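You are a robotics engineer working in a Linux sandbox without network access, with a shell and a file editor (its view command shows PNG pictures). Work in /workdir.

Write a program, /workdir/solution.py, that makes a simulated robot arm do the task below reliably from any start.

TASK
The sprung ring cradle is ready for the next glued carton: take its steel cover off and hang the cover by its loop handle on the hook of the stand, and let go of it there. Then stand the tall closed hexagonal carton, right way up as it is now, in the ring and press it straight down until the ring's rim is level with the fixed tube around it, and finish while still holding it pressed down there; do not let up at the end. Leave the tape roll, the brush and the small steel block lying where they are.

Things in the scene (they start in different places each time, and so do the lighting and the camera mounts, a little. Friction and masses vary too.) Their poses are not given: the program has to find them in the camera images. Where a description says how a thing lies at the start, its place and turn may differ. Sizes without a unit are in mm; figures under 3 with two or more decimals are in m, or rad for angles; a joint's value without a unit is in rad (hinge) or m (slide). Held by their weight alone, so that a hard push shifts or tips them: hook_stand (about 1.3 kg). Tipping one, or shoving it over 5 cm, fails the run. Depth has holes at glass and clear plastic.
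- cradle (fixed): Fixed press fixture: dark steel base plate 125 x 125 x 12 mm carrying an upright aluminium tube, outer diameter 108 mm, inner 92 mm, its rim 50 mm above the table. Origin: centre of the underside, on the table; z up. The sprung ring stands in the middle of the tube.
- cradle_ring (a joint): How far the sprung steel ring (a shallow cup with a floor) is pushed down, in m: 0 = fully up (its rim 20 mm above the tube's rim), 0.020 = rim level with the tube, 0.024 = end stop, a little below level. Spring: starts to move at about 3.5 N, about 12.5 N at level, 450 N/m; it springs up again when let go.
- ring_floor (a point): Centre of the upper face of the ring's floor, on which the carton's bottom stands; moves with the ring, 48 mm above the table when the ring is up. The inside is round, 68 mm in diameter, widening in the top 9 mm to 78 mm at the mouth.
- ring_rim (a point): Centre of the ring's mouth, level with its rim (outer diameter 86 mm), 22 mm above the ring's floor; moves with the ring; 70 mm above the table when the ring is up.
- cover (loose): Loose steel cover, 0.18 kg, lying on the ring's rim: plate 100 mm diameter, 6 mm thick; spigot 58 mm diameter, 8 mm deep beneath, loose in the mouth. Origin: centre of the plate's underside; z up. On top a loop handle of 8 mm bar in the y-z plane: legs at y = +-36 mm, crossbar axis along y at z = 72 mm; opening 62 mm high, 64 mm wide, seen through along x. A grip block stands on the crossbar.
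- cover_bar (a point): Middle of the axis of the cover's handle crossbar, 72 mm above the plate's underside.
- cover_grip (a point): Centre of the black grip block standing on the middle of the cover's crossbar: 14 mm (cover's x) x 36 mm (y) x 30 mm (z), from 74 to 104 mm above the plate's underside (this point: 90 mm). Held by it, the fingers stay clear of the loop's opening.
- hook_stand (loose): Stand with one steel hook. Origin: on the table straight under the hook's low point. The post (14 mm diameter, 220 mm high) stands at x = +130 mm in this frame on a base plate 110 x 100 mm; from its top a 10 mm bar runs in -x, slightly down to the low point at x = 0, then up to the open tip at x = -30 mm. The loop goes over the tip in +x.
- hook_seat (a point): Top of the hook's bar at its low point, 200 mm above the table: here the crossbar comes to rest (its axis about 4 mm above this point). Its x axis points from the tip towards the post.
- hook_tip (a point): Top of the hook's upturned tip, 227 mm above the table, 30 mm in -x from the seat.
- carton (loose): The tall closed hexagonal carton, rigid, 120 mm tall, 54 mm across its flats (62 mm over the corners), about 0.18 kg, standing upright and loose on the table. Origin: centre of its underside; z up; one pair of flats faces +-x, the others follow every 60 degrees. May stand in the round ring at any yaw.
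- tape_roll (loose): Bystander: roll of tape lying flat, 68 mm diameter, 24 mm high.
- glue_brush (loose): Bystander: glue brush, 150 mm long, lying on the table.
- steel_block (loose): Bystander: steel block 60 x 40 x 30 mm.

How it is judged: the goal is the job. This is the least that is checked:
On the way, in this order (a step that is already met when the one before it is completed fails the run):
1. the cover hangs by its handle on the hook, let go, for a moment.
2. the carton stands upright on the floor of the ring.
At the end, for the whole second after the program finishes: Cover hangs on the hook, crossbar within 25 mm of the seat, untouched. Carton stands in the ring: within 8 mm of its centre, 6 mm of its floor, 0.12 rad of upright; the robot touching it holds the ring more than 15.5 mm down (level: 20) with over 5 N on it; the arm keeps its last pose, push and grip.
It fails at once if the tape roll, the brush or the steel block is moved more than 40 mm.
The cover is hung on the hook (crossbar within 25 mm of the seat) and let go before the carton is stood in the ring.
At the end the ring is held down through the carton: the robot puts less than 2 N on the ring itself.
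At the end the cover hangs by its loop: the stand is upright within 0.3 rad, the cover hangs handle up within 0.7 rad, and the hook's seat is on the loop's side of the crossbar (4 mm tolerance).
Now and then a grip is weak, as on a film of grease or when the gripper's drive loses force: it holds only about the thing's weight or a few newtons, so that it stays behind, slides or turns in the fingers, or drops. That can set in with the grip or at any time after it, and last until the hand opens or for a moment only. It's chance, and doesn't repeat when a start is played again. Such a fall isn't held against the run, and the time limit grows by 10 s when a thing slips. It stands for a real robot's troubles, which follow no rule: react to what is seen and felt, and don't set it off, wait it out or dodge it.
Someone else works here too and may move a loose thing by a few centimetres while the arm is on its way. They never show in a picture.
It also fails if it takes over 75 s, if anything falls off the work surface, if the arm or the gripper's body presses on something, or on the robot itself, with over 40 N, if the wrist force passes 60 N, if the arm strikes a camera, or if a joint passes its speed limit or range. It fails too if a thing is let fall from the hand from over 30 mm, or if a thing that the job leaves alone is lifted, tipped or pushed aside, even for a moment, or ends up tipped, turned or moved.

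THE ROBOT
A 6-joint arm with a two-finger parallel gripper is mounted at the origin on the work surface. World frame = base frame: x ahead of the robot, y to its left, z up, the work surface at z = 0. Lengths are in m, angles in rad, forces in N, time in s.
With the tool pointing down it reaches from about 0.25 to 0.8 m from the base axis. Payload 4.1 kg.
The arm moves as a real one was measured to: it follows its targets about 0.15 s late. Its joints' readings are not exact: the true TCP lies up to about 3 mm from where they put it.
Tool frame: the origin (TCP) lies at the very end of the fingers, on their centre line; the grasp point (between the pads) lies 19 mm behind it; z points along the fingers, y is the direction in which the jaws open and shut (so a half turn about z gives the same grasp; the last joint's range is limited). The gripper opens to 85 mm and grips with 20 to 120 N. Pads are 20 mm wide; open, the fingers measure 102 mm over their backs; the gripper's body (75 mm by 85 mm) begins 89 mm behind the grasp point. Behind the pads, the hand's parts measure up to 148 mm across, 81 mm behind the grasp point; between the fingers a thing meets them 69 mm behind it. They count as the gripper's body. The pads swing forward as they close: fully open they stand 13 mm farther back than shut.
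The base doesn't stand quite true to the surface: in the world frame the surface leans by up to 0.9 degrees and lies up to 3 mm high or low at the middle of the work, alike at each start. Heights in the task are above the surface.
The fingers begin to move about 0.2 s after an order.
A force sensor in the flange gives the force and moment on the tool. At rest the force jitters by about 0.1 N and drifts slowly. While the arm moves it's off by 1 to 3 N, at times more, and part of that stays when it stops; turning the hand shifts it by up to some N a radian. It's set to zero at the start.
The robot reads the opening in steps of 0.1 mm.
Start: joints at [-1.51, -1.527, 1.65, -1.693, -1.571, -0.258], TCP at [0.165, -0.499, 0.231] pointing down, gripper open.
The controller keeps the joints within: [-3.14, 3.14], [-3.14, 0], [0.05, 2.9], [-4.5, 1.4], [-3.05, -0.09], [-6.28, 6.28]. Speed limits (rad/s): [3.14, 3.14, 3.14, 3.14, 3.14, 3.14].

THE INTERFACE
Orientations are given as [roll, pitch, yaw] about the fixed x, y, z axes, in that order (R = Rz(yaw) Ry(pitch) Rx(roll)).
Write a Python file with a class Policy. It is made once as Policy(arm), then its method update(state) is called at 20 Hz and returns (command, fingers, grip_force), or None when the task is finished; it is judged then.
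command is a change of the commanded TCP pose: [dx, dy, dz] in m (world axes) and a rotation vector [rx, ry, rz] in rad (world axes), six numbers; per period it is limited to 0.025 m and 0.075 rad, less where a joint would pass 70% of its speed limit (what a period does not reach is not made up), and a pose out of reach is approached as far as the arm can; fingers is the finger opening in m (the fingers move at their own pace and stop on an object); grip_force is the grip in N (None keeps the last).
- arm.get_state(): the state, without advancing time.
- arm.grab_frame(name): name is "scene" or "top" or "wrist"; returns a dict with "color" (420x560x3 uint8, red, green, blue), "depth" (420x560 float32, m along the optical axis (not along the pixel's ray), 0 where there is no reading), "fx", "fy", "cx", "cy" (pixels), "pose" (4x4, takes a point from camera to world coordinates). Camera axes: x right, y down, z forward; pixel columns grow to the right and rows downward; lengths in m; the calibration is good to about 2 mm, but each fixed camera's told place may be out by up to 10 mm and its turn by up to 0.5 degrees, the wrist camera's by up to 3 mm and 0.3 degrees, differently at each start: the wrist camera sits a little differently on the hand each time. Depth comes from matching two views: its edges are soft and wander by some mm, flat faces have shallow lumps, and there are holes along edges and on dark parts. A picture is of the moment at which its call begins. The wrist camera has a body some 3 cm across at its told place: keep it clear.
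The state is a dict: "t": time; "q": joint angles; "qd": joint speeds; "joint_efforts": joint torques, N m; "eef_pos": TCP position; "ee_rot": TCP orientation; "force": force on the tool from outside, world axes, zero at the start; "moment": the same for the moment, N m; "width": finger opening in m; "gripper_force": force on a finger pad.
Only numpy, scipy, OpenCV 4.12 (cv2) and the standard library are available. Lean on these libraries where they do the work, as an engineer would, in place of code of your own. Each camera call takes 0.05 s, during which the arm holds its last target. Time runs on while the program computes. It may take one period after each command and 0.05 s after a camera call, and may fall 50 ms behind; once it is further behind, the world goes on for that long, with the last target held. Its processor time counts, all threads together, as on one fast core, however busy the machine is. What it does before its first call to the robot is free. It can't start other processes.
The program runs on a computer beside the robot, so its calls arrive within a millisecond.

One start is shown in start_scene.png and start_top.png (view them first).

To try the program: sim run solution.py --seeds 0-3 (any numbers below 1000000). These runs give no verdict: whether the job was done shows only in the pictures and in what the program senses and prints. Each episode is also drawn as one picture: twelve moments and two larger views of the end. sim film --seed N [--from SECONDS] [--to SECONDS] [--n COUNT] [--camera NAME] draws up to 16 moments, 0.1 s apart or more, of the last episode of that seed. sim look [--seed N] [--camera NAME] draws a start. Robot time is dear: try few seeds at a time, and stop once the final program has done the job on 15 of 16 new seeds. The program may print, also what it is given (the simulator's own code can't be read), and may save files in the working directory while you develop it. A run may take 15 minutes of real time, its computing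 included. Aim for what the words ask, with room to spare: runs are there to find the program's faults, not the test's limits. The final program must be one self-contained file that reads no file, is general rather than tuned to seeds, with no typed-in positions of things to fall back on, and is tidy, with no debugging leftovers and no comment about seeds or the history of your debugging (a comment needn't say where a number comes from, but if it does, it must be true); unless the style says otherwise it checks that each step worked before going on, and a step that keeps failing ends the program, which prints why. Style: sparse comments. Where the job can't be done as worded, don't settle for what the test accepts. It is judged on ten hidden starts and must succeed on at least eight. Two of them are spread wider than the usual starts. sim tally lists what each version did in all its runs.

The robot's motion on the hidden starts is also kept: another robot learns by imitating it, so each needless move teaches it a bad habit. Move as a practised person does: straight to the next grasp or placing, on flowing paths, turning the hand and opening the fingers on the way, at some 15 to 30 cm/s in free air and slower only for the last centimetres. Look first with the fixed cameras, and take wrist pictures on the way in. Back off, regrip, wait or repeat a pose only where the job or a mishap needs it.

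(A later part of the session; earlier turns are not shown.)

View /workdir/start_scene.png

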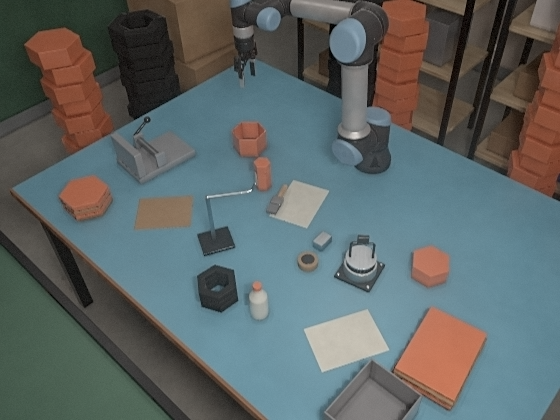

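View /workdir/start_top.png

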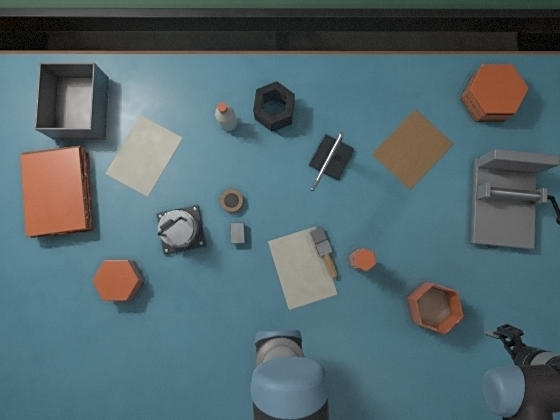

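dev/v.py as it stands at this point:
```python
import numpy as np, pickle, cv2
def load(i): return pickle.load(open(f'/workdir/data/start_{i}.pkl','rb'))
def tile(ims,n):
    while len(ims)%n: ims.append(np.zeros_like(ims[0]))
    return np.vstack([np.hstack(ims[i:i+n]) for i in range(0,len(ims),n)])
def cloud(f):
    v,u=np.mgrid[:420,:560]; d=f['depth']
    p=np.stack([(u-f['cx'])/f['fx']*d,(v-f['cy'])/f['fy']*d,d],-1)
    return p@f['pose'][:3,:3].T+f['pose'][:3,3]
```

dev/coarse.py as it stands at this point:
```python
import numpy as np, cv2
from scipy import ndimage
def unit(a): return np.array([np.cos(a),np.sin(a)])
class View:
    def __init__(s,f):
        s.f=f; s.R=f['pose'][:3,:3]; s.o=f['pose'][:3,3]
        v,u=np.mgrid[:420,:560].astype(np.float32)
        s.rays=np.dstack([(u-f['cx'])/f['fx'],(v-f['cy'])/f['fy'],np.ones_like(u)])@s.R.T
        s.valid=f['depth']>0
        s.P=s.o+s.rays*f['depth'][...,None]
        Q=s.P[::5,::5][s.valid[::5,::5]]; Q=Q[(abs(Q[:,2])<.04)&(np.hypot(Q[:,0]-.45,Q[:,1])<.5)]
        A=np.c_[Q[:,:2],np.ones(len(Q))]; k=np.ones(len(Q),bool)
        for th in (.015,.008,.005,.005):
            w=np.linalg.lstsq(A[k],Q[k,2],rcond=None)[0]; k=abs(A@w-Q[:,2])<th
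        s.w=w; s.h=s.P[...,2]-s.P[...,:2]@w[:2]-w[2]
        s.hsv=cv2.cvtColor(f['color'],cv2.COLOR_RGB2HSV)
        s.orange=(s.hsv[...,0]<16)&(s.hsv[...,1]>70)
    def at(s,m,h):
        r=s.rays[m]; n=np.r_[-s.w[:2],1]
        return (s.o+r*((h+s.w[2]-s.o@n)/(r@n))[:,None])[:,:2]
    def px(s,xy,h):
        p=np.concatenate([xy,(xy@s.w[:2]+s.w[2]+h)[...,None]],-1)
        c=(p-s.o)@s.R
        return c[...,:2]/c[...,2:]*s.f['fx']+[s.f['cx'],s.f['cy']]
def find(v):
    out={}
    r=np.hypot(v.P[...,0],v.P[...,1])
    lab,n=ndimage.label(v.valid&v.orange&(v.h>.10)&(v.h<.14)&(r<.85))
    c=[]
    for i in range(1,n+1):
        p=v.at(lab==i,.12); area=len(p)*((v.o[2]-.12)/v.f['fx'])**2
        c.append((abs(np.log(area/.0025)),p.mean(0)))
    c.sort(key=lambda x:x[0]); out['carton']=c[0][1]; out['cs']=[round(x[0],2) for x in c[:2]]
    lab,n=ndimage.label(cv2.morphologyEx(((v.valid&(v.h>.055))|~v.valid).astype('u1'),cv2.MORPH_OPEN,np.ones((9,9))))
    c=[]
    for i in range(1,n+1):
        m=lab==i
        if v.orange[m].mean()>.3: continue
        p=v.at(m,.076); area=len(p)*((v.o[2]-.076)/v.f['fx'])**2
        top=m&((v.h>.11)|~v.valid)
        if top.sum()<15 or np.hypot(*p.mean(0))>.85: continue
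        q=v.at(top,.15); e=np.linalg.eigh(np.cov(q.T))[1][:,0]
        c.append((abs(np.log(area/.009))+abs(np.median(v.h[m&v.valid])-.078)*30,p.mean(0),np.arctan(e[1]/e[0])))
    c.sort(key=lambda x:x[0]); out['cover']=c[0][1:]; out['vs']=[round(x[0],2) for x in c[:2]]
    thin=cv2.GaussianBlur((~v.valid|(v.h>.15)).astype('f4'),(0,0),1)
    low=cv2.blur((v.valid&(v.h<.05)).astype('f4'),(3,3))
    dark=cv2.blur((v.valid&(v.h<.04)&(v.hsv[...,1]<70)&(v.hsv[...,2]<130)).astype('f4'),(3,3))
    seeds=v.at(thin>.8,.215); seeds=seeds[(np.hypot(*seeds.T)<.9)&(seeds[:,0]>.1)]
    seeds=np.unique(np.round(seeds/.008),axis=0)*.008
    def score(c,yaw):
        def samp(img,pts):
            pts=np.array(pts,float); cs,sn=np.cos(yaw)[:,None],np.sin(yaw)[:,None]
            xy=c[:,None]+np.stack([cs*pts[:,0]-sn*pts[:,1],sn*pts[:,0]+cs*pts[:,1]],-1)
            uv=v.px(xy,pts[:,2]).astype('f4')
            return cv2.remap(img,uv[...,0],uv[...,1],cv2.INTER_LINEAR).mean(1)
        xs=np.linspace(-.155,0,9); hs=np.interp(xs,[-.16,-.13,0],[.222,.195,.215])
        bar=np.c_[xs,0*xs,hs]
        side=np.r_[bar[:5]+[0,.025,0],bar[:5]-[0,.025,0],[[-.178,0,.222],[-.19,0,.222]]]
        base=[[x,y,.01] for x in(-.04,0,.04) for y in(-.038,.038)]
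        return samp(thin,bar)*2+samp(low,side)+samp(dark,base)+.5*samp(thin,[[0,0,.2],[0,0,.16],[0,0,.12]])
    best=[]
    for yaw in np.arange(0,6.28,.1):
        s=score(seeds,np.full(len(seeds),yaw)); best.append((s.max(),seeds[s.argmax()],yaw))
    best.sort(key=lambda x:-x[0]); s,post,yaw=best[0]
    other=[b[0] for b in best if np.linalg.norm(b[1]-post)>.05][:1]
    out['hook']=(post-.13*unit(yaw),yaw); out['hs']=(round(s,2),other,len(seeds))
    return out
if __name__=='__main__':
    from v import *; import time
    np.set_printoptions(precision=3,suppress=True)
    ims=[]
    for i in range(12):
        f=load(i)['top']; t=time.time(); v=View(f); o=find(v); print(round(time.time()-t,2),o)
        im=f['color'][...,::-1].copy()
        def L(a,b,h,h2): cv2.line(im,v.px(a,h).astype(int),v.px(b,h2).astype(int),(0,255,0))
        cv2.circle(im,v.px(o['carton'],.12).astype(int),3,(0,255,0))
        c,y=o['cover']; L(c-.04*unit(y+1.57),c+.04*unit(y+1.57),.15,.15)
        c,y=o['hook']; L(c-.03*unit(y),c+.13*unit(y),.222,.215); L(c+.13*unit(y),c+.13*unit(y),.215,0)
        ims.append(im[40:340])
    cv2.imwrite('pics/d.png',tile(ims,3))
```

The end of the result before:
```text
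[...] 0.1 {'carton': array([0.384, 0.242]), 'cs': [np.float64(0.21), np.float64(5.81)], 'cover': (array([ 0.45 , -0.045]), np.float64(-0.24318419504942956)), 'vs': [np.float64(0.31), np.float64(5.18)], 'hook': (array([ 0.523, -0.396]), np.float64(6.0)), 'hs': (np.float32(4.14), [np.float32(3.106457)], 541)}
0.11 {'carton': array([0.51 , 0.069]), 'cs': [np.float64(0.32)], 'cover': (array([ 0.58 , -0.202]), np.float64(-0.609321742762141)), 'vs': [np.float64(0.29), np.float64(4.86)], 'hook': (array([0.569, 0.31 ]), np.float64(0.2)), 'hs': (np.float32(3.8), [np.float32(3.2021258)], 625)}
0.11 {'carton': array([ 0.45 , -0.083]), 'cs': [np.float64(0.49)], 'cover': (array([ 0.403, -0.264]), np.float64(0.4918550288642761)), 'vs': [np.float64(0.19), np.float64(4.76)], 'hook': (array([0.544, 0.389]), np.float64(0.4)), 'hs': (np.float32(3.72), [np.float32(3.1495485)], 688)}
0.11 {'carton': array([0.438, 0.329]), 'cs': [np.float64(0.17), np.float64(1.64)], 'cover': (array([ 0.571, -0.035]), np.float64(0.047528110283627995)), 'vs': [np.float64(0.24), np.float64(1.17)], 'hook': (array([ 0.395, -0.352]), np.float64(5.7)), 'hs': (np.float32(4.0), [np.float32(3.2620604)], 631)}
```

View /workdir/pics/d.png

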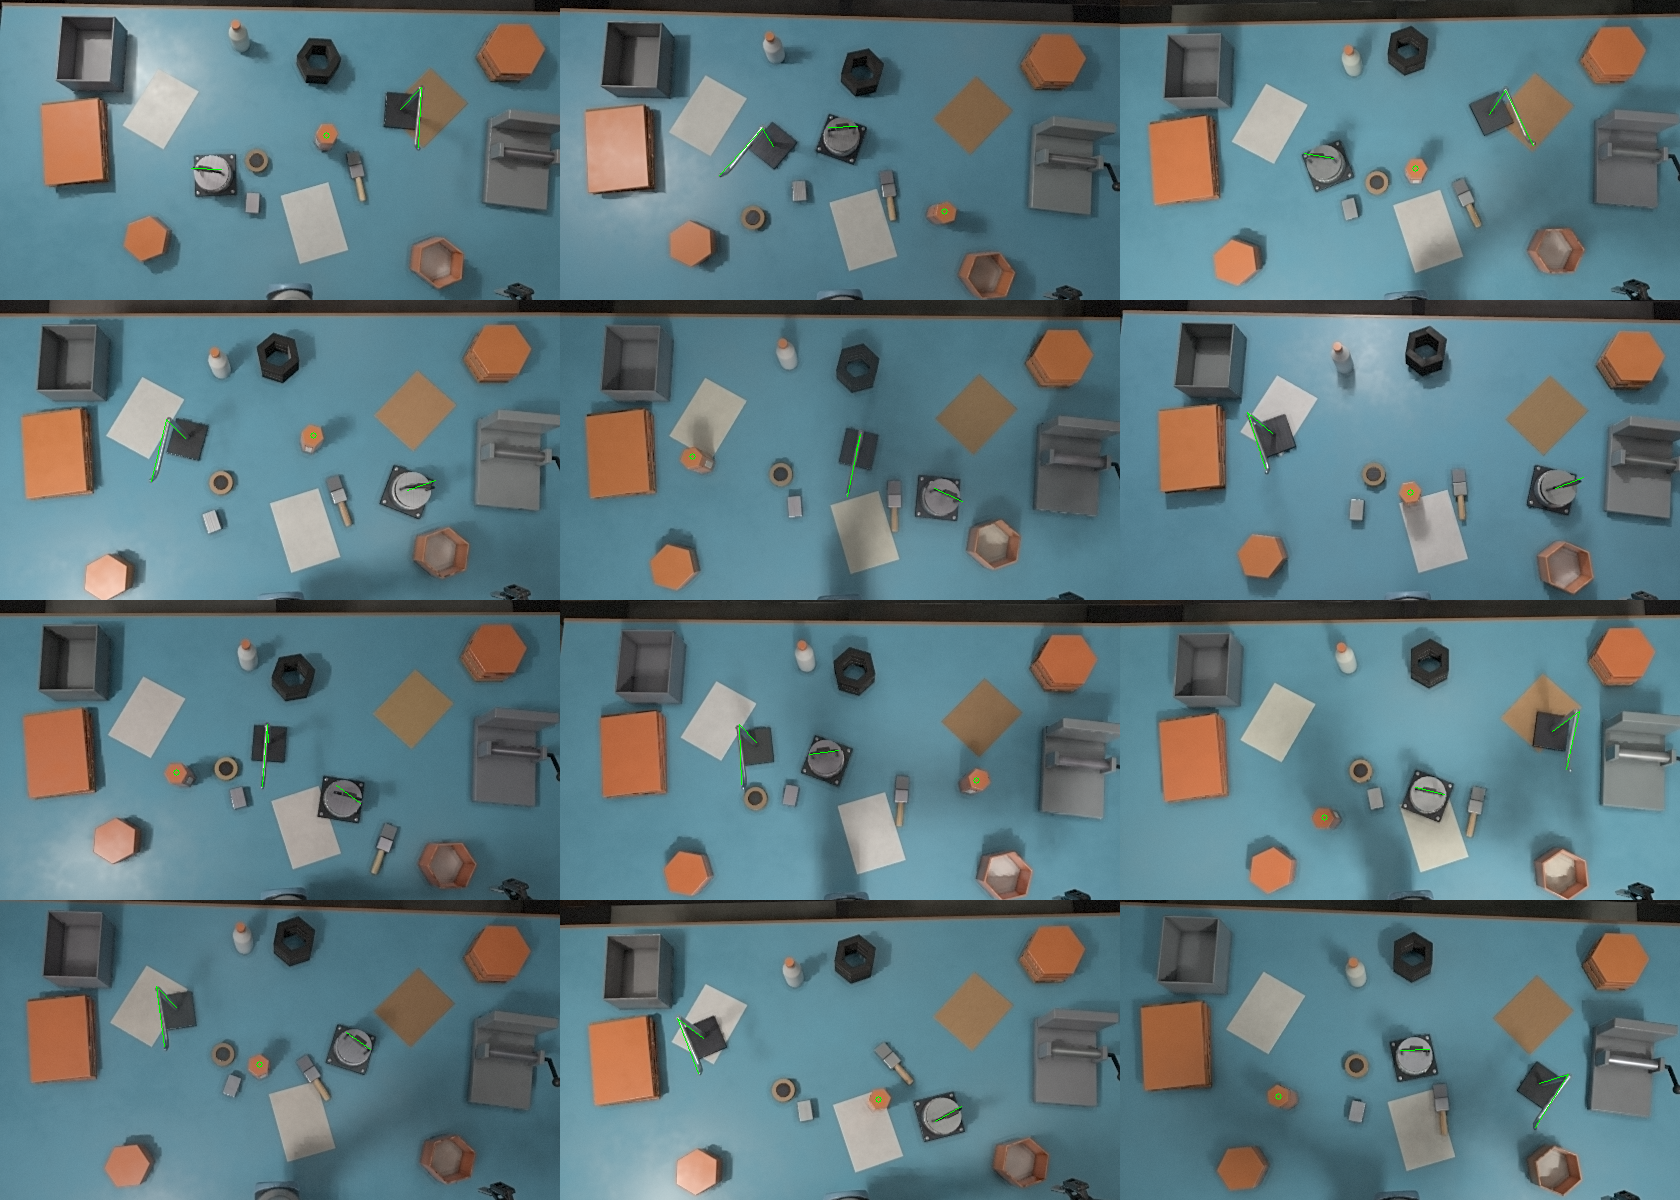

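```bash
cd /workdir; (sed '/^if __name__/,$d' dev/coarse.py; cat <<'E'
import pickle
class Policy:
    def __init__(s,arm):
        s.arm=arm; s.g=s.run(); s.fr=[]; s.log=[]
    def update(s,st):
        s.st=st; s.log.append((st,getattr(s,'p',None)))
        return next(s.g,None)
    def go(s,p,yaw,w=.085,v=.25,snap=0):
        p=np.array(p); n=int(max(np.linalg.norm(p-s.p)/v*1.3,abs(yaw-s.yaw)/.8,.3)/.05); a,b=s.p.copy(),s.yaw
        for i in range(1,n+1):
            u=i/n; u=u*u*(3-2*u); q=a+(p-a)*u; y=b+(yaw-b)*u
            if snap and i%5==0: s.snap('mv')
            d=np.r_[q-s.p,0,0,y-s.yaw]; s.p,s.yaw=q,y
            yield d,w,40
    def snap(s,n):
        st=s.arm.get_state(); s.fr.append((n,s.arm.grab_frame('wrist'),st))
    def still(s,n,w=.085):
        for i in range(7): yield np.zeros(6),w,40
        s.snap(n)
    def run(s):
        s.p=s.st['eef_pos'].copy(); s.yaw=s.st['ee_rot'][2]
        top=s.arm.grab_frame('top'); o=find(View(top))
        c,y=o['cover']
        yield from s.go(np.r_[s.p[:2],.30],s.yaw)
        yield from s.go(np.r_[c,.30],y,snap=1); yield from s.still('cover')
        for z in (.24,.2):
            yield from s.go(np.r_[c,z],y,w=.065); yield from s.still('cover',.065)
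        yield from s.go(np.r_[c,.30],y)
        c,y=o['hook']; y=(y+np.pi)%(2*np.pi)-np.pi
        yield from s.go(np.r_[c-.08*unit(y),.30],y,w=.036,snap=1); yield from s.still('hook',.036)
        yield from s.go(np.r_[c-.07*unit(y),.25],y,w=.036); yield from s.still('hook',.036)
        yield from s.go(np.r_[c-.0*unit(y),.27],y,w=.036); yield from s.still('hook',.036)
        yield from s.go(np.r_[c,.30],y)
        c=o['carton']
        yield from s.go(np.r_[c,.28],y,snap=1); yield from s.still('carton')
        for z in (.2,.145):
            yield from s.go(np.r_[c,z],y); yield from s.still('carton')
        pickle.dump((o,s.fr,s.log,top),open('/workdir/data/sv_%d.pkl'%int(c[1]*1000+1000),'wb'))
E
) > dev/survey.py; sim run dev/survey.py --seeds 0-2; ls data pics
cat > dev/show.py <<'E'
import sys,glob; from v import *
o,fr,log,top=pickle.load(open(sys.argv[1],'rb')); ims=[]
for n,f,st in fr:
    if n=='mv': continue
    z=cloud(f)[...,2]; im=cv2.applyColorMap(np.clip((z+0.02)/0.27*255,0,255).astype('u1'),cv2.COLORMAP_TURBO); im[f['depth']==0]=0
    ims+=[f['color'][...,::-1],im]
cv2.imwrite('pics/d.png',tile(ims,4))
E
python3 dev/show.py $(ls data/sv_* | head -1)
```

View /workdir/pics/d.png

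```text
seed 0: ran (17.01 s, 0.16 s of it while the program computed)
  peaks (forces smoothed over 0.04 s; joint_speed as a share of its limit): {'wrist_N': 2.09, 'joint_speed': 0.25}
seed 1: stopped at 17.27 s: the program stopped with an error, or used up its computing time (17.27 s, 0.07 s of it while the program computed)
  peaks (forces smoothed over 0.04 s; joint_speed as a share of its limit): {'wrist_N': 2.05, 'joint_speed': 0.24}
  printed:
    Traceback (most recent call last):
      File "/workdir/dev/survey.py", line 74, in update
        return next(s.g,None)
      File "/workdir/dev/survey.py", line 105, in run
        pickle.dump((o,s.fr,s.log,top),open('/workdir/data/sv_%d.pkl'%int(c[1]*1000+1000),'wb'))
        ~~~~~~~~~~~^^^^^^^^^^^^^^^^^^^^^^^^^^^^^^^^^^^^^^^^^^^^^^^^^^^^^^^^^^^^^^^^^^^^^^^^^^^^^
    OSError: [Errno 27] File too large
seed 2: stopped at 16.95 s: the program stopped with an error, or used up its computing time (16.95 s, 0.1 s of it while the program computed)
  peaks (forces smoothed over 0.04 s; joint_speed as a share of its limit): {'wrist_N': 2.05, 'joint_speed': 0.34}
  printed:
    Traceback (most recent call last):
      File "/workdir/dev/survey.py", line 74, in update
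        return next(s.g,None)
      File "/workdir/dev/survey.py", line 105, in run
        pickle.dump((o,s.fr,s.log,top),open('/workdir/data/sv_%d.pkl'%int(c[1]*1000+1000),'wb'))
        ~~~~~~~~~~~^^^^^^^^^^^^^^^^^^^^^^^^^^^^^^^^^^^^^^^^^^^^^^^^^^^^^^^^^^^^^^^^^^^^^^^^^^^^^
    OSError: [Errno 27] File too large
seed 0 drawn, picture: /workdir/pics/film_15_0.png
seed 1 drawn, picture: /workdir/pics/film_15_1.png
seed 2 drawn, picture: /workdir/pics/film_15_2.png
3 run
data:
start_0.pkl
start_1.pkl
start_10.pkl
start_11.pkl
start_2.pkl
start_3.pkl
start_4.pkl
start_5.pkl
start_6.pkl
start_7.pkl
start_8.pkl
start_9.pkl
sv_724.pkl
sv_922.pkl
sv_990.pkl

pics:
all_scene.png
all_top.png
d.png
film_15_0.png
film_15_1.png
film_15_2.png
Traceback (most recent call last):
  File "/workdir/dev/show.py", line 2, in <module>
    o,fr,log,top=pickle.load(open(sys.argv[1],'rb')); ims=[]
                 ~~~~~~~~~~~^^^^^^^^^^^^^^^^^^^^^^^^
_pickle.UnpicklingError: pickle data was truncated
```

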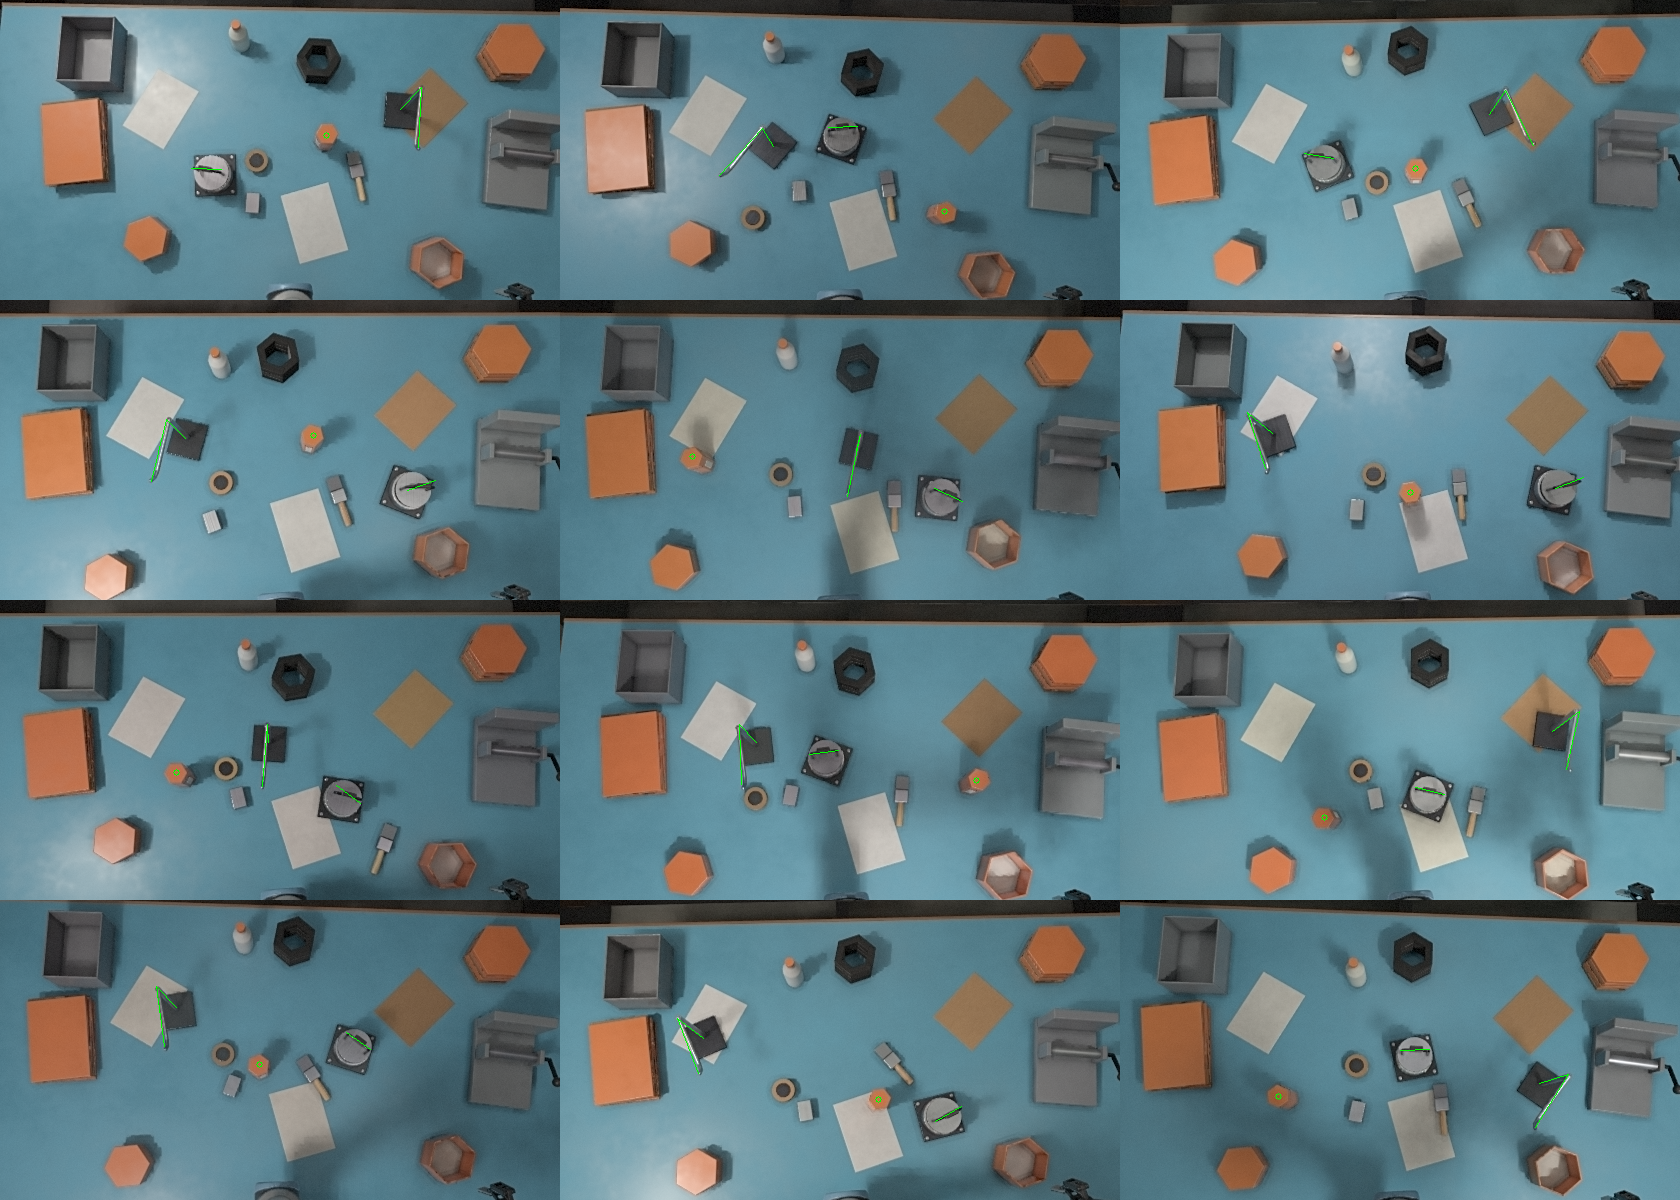

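```bash
cd /workdir; ls -l data/sv*; df -h . | tail -1; for f in data/sv*; do python3 dev/show.py $f 2>/dev/null && echo ok $f || rm $f; done
```

View /workdir/pics/d.png

```text
-rw-r--r-- 1 agent agent 67108864 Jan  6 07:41 data/sv_724.pkl
-rw-r--r-- 1 agent agent 64390377 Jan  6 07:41 data/sv_922.pkl
-rw-r--r-- 1 agent agent 67108864 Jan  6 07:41 data/sv_990.pkl
/dev/vda        252G  2.2G   80G   3% /
ok data/sv_922.pkl
```

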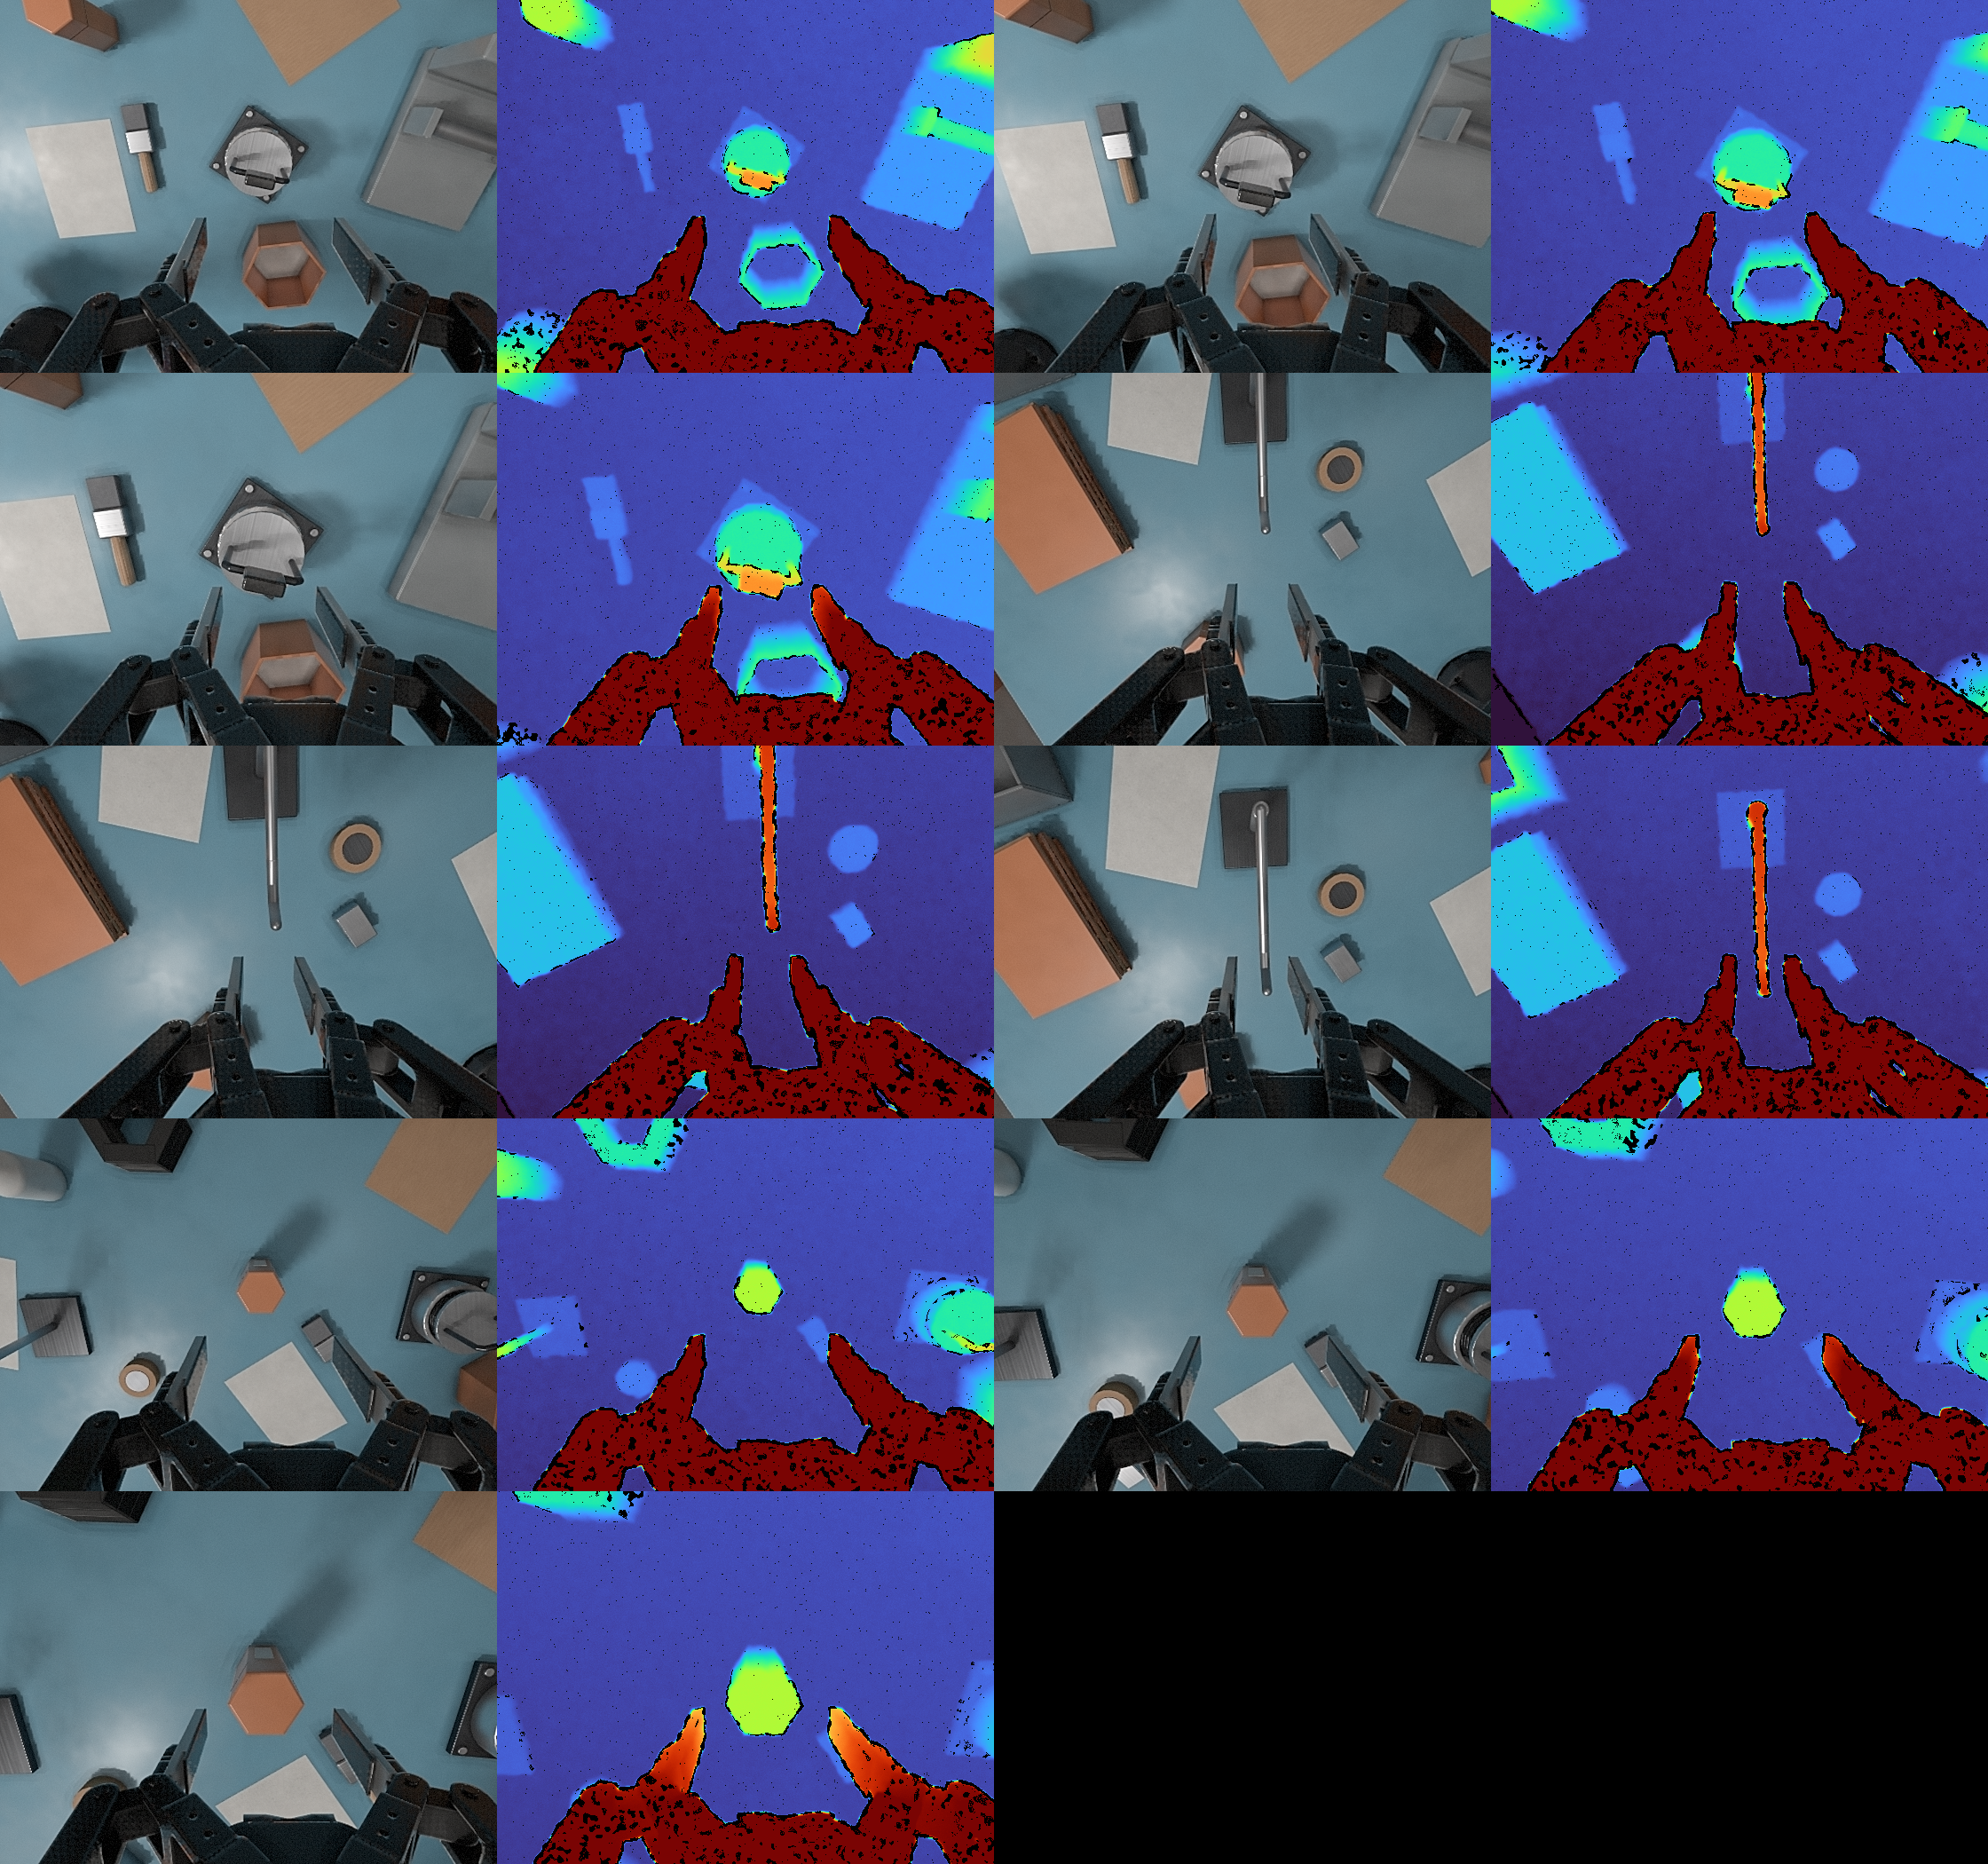

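```bash
cd /workdir; cat > dev/t1.py <<'E'
from v import *
from scipy.spatial.transform import Rotation as R
np.set_printoptions(precision=4,suppress=True,linewidth=160)
o,fr,log,top=pickle.load(open('data/sv_922.pkl','rb'))
for st,p in log[:90:2]: print(round(st['t'],2),st['eef_pos'],None if p is None else (p-st['eef_pos']).round(4),st['force'].round(1),st['width'])
for st,p in log[90::8]: print(round(st['t'],2),st['eef_pos'],(p-st['eef_pos']).round(4),st['force'].round(1),st['width'])
ims=[]
S=[x for x in fr if x[0]!='mv']
for k in (2,7,8):
    f=S[k][1]; z=cloud(f)[...,2]; c={2:.13,7:.10,8:.10}[k]; w={2:.06,7:.03,8:.03}[k]
    im=cv2.applyColorMap(np.clip((z-c+w)/2/w*255,0,255).astype('u1'),cv2.COLORMAP_TURBO); im[f['depth']==0]=0
    ims+=[cv2.resize(a[110:300,200:400],None,fx=3,fy=3,interpolation=0) for a in(f['color'][...,::-1],im)]
cv2.imwrite('pics/d.png',tile(ims,2))
for n,f,st in fr:
    P=cloud(f); m=(f['depth']>0)&(np.linalg.norm(P[...,:2]-o['carton'],axis=-1)<.06)&(abs(P[...,2]-.12)<.008)
    T=np.eye(4);T[:3,:3]=R.from_euler('xyz',st['ee_rot']).as_matrix();T[:3,3]=st['eef_pos']
    if m.sum()>200: print(n,m.sum(),P[m].mean(0),(np.linalg.inv(T)@f['pose'])[:3,3],st['eef_pos'])
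E
python3 dev/t1.py
```

View /workdir/pics/d.png

```text
0.0 [ 0.1645 -0.4985  0.2312] None [0. 0. 0.] 0.085412
0.23 [ 0.1645 -0.4984  0.2319] [ 0.     -0.0001  0.0129] [-0.5 -0.1 -1.6] 0.085412
0.33 [ 0.1645 -0.4983  0.2411] [ 0.     -0.0003  0.0318] [-0.5  0.4 -2. ] 0.085412
0.43 [ 0.1646 -0.4988  0.2625] [-0.      0.0002  0.0336] [-0.3 -0.4 -0.2] 0.08501900000000001
0.53 [ 0.1646 -0.4991  0.2848] [0.0006 0.0009 0.0152] [-0.3  0.7  0.1] 0.08501900000000001
0.63 [ 0.1653 -0.4986  0.2958] [0.0053 0.0029 0.0042] [-0.8  0.2  0.1] 0.08501900000000001
0.78 [ 0.1716 -0.4954  0.2994] [0.0091 0.0042 0.0006] [-1.5  0.4  0.1] 0.08501900000000001
0.88 [ 0.1782 -0.4924  0.2998] [0.0168 0.0077 0.0002] [-2.3 -0.7 -0.4] 0.08501900000000001
0.98 [ 0.1899 -0.4872  0.2999] [0.0228 0.0105 0.0001] [-2.3 -0.6 -0.8] 0.08501900000000001
1.13 [ 0.2099 -0.4782  0.3   ] [ 0.0233  0.0107 -0.    ] [-2.3  0.3 -0.4] 0.08501900000000001
1.23 [ 0.2261 -0.4709  0.3   ] [0.0299 0.0138 0.    ] [-3.1 -0.1 -0.5] 0.08501900000000001
1.38 [ 0.256  -0.4574  0.3   ] [ 0.0244  0.0114 -0.    ] [-2.3  1.4 -0. ] 0.08501900000000001
1.48 [ 0.2734 -0.4496  0.3   ] [ 0.0324  0.015  -0.    ] [-4.5 -0.4  0.3] 0.08501900000000001
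1.58 [ 0.2958 -0.4396  0.3   ] [ 0.0356  0.0166 -0.    ] [-4.7  0.1  0.3] 0.08501900000000001
1.73 [ 0.3268 -0.4254  0.3   ] [ 0.03    0.0139 -0.    ] [-5.4 -0.7 -0.3] 0.08501900000000001
1.83 [ 0.3474 -0.4162  0.3001] [ 0.0337  0.0157 -0.0001] [-6.4 -1.4 -0.2] 0.08501900000000001
1.98 [ 0.3802 -0.4013  0.3001] [ 0.0237  0.0111 -0.0001] [-5.8 -2.2 -0.2] 0.08501900000000001
2.08 [ 0.3969 -0.3936  0.3   ] [ 0.0276  0.0128 -0.    ] [-7.7 -2.9 -0.1] 0.08501900000000001
2.18 [ 0.4158 -0.3851  0.3001] [ 0.0264  0.0123 -0.0001] [-8.2 -2.8 -0.3] 0.08501900000000001
2.33 [ 0.4385 -0.3746  0.3   ] [0.0179 0.0083 0.    ] [-7.6 -2.7 -0.2] 0.08501900000000001
2.43 [ 0.4507 -0.3691  0.3   ] [ 0.0158  0.0073 -0.    ] [-7.6 -3.8 -0.7] 0.08501900000000001
2.58 [ 0.4652 -0.3624  0.3   ] [ 0.0067  0.0031 -0.    ] [-7.4 -4.1  0. ] 0.08501900000000001
2.68 [ 0.4698 -0.3603  0.3   ] [0.0029 0.0013 0.    ] [-8.  -4.6 -0.5] 0.08501900000000001
2.78 [ 0.4718 -0.3594  0.3   ] [0.0008 0.0004 0.    ] [-7.6 -4.6 -0.9] 0.08501900000000001
2.88 [ 0.4724 -0.3591  0.3   ] [0.0002 0.0001 0.    ] [-8.2 -5.  -0.2] 0.08501900000000001
2.98 [ 0.4726 -0.3591  0.3   ] [0. 0. 0.] [-8.1 -4.7 -0.1] 0.08501900000000001
3.13 [ 0.4727 -0.3591  0.2991] [-0.      0.0001 -0.0147] [-8.3 -4.7  0.8] 0.08501900000000001
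3.23 [ 0.473  -0.3594  0.2889] [-0.0003  0.0004 -0.0333] [-7.4 -5.1  1.4] 0.08501900000000001
3.33 [ 0.473  -0.3594  0.2668] [-0.0003  0.0004 -0.0268] [-7.4 -5.1 -0.9] 0.07165700000000001
3.43 [ 0.4726 -0.359   0.2486] [ 0.     -0.     -0.0086] [-8.  -4.5 -1.1] 0.064976
3.53 [ 0.4726 -0.359   0.2422] [ 0.0001 -0.0001 -0.0022] [-7.6 -4.1 -0.7] 0.064976
3.63 [ 0.4726 -0.359   0.2406] [ 0.     -0.     -0.0006] [-8.2 -4.8 -0.6] 0.064976
3.78 [ 0.4727 -0.359   0.2401] [-0.      0.     -0.0042] [-7.9 -4.9  0.2] 0.064976
3.88 [ 0.4728 -0.3593  0.2363] [-0.0002  0.0002 -0.0222] [-7.4 -4.8  1.9] 0.064976
3.98 [ 0.4729 -0.3593  0.2217] [-0.0003  0.0003 -0.0217] [-8.3 -4.4  1. ] 0.064976
4.08 [ 0.4726 -0.359   0.2072] [ 0.0001 -0.0001 -0.0072] [-7.6 -5.2 -1.1] 0.064976
4.18 [ 0.4726 -0.3589  0.2018] [ 0.0001 -0.0001 -0.0018] [-7.8 -4.9 -0.4] 0.064976
4.28 [ 0.4726 -0.359   0.2005] [ 0.     -0.     -0.0005] [-7.6 -4.6 -0.2] 0.064976
4.43 [ 0.4726 -0.359   0.2001] [ 0.     -0.      0.0027] [-7.9 -4.4 -0.2] 0.064976
4.53 [ 0.4725 -0.3589  0.2027] [ 0.0001 -0.0002  0.0189] [-7.7 -4.1 -2.1] 0.064976
4.63 [ 0.4725 -0.3589  0.2158] [ 0.0001 -0.0001  0.0342] [-7.4 -4.2 -2. ] 0.07100200000000001
4.73 [ 0.4728 -0.3593  0.2391] [-0.0002  0.0002  0.0393] [-7.2 -5.2 -0.3] 0.08449500000000001
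4.83 [ 0.4731 -0.3595  0.2659] [-0.0004  0.0005  0.0313] [-7.7 -4.8 -0.3] 0.08501900000000001
4.93 [ 0.4731 -0.3596  0.287 ] [-0.0005  0.0009  0.013 ] [-7.3 -3.8  1.2] 0.08501900000000001
5.03 [ 0.4729 -0.3589  0.2965] [-0.0004  0.0034  0.0035] [-7.6 -5.   0.2] 0.08501900000000001
5.18 [ 0.4725 -0.355   0.2995] [-0.0002  0.0055  0.0005] [-8.  -5.4 -0.5] 0.07165700000000001
5.63 [ 0.4713 -0.3205  0.3   ] [-0.0008  0.0207  0.    ] [-8.5 -4.9 -0.1] 0.036025
6.13 [ 0.4686 -0.2442  0.3001] [-0.0012  0.0268 -0.0001] [-8.3 -5.6 -0.1] 0.036025
6.58 [ 0.4653 -0.1513  0.3   ] [-0.0018  0.0379 -0.    ] [-8.2 -5.  -0.3] 0.036025
7.08 [ 0.4611 -0.0365  0.3001] [-0.0018  0.0376 -0.0001] [-6.9 -4.3  0.1] 0.036025
7.58 [0.4565 0.0862 0.3001] [-0.0015  0.0287 -0.0001] [-6.1 -2.3 -0.6] 0.036025
8.03 [0.4528 0.1836 0.3001] [-0.0016  0.0332 -0.0001] [-6.7 -3.6 -0.5] 0.036025
8.53 [0.4492 0.2749 0.3   ] [-0.0009  0.0208 -0.    ] [-6.3 -1.9 -0.5] 0.036025
8.98 [0.4471 0.3286 0.3   ] [-0.0005  0.0119 -0.    ] [-6.5 -2.4  0.6] 0.036025
9.43 [0.4464 0.3464 0.3   ] [-0.      0.0003  0.    ] [-6.  -2.2 -0.1] 0.036025
9.88 [0.4513 0.3456 0.2772] [ 0.0047 -0.0018 -0.0272] [-6.6 -2.2  0.2] 0.036025
10.33 [0.456  0.3439 0.2501] [ 0.0037 -0.0011  0.001 ] [-6.3 -1.7  0.1] 0.036025
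10.73 [0.5152 0.3268 0.2676] [ 0.008  -0.0025  0.0024] [-4.8 -2.6  0. ] 0.036025
11.18 [0.523  0.3243 0.2728] [0.0002 0.0001 0.0167] [-6.6 -1.5 -2.3] 0.036025
11.63 [0.5254 0.3149 0.2993] [ 0.0029 -0.0128 -0.0004] [-6.7 -1.2  0.8] 0.08501900000000001
12.08 [0.54   0.2532 0.2965] [ 0.0075 -0.033  -0.0017] [-6.  -0.7 -0.1] 0.08501900000000001
12.58 [0.5651 0.1464 0.2912] [ 0.0083 -0.0372 -0.0019] [-6.2 -0.1 -0.3] 0.08501900000000001
13.08 [0.5928 0.0279 0.2852] [ 0.0057 -0.0256 -0.0012] [-5.1 -2.3  0.2] 0.08501900000000001
13.53 [ 0.6105 -0.0487  0.2814] [ 0.0042 -0.0184 -0.0009] [-6.3 -0.5 -0.8] 0.08501900000000001
13.98 [ 0.617  -0.0769  0.28  ] [ 0.0001 -0.0004  0.    ] [-6.6 -1.3  0.5] 0.08501900000000001
14.43 [ 0.6176 -0.0775  0.2617] [-0.0005  0.0002 -0.0364] [-6.2 -1.6  0.5] 0.08501900000000001
14.83 [ 0.6171 -0.0773  0.201 ] [ 0.    -0.    -0.001] [-6.5 -1.9  0.1] 0.08501900000000001
15.28 [ 0.6174 -0.0774  0.1633] [-0.0003  0.0001 -0.0183] [-5.8 -1.5 -1.4] 0.08501900000000001
mv 861 [ 0.6045 -0.0935  0.1186] [ 0.0801 -0.0123 -0.189 ] [ 0.4158 -0.3851  0.3001]
mv 1802 [ 0.6027 -0.0787  0.1192] [ 0.0801 -0.0123 -0.189 ] [ 0.4565 -0.3665  0.3   ]
cover 1699 [ 0.6011 -0.0799  0.1193] [ 0.0801 -0.0122 -0.189 ] [ 0.4726 -0.3591  0.3   ]
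cover 707 [ 0.5918 -0.087   0.1185] [ 0.0801 -0.0123 -0.189 ] [ 0.4726 -0.359   0.2403]
mv 1700 [ 0.6014 -0.0799  0.1193] [ 0.0801 -0.0122 -0.189 ] [ 0.4727 -0.358   0.2982]
mv 1936 [ 0.6036 -0.078   0.1194] [ 0.0801 -0.0123 -0.189 ] [ 0.4721 -0.3439  0.2999]
mv 2344 [ 0.608  -0.0771  0.1193] [ 0.0801 -0.0122 -0.189 ] [ 0.471  -0.3137  0.3   ]
mv 2471 [ 0.6111 -0.0764  0.1192] [ 0.0801 -0.0123 -0.189 ] [ 0.4695 -0.2697  0.3   ]
mv 2397 [ 0.6112 -0.0758  0.1192] [ 0.0801 -0.0122 -0.189 ] [ 0.4676 -0.2147  0.3   ]
mv 2286 [ 0.6105 -0.0751  0.1191] [ 0.0801 -0.0123 -0.189 ] [ 0.4653 -0.1513  0.3   ]
mv 2188 [ 0.6113 -0.0748  0.1191] [ 0.0801 -0.0122 -0.189 ] [ 0.4629 -0.0823  0.3   ]
mv 2309 [ 0.6121 -0.0745  0.1191] [ 0.0801 -0.0123 -0.189 ] [ 0.4602 -0.0106  0.3   ]
mv 2406 [ 0.6134 -0.0735  0.1188] [ 0.0801 -0.0122 -0.189 ] [0.4576 0.0614 0.3   ]
mv 2037 [ 0.6078 -0.0718  0.1188] [ 0.0801 -0.0122 -0.189 ] [0.4549 0.1308 0.3001]
mv 843 [ 0.5969 -0.0683  0.1181] [ 0.0801 -0.0122 -0.189 ] [0.4524 0.1949 0.3001]
mv 544 [ 0.6153 -0.0521  0.1174] [ 0.0801 -0.0123 -0.189 ] [0.54   0.2532 0.2965]
mv 2479 [ 0.6156 -0.0729  0.1188] [ 0.0801 -0.0123 -0.189 ] [0.5547 0.1909 0.2934]
mv 2256 [ 0.6147 -0.0734  0.1192] [ 0.0801 -0.0123 -0.189 ] [0.5712 0.1209 0.2899]
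mv 2042 [ 0.6145 -0.0732  0.1194] [ 0.0801 -0.0123 -0.189 ] [0.5875 0.0511 0.2865]
mv 1874 [ 0.6144 -0.0743  0.1197] [ 0.0801 -0.0123 -0.189 ] [ 0.6017 -0.0104  0.2834]
mv 1735 [ 0.6135 -0.0745  0.1199] [ 0.0801 -0.0123 -0.189 ] [ 0.6121 -0.0553  0.2811]
carton 1751 [ 0.6139 -0.0752  0.12  ] [ 0.0801 -0.0123 -0.189 ] [ 0.6171 -0.0773  0.28  ]
carton 2992 [ 0.6146 -0.0747  0.1203] [ 0.0801 -0.0123 -0.189 ] [ 0.6171 -0.0773  0.2003]
carton 4571 [ 0.6148 -0.0754  0.1205] [ 0.0801 -0.0123 -0.189 ] [ 0.6171 -0.0773  0.1453]
```

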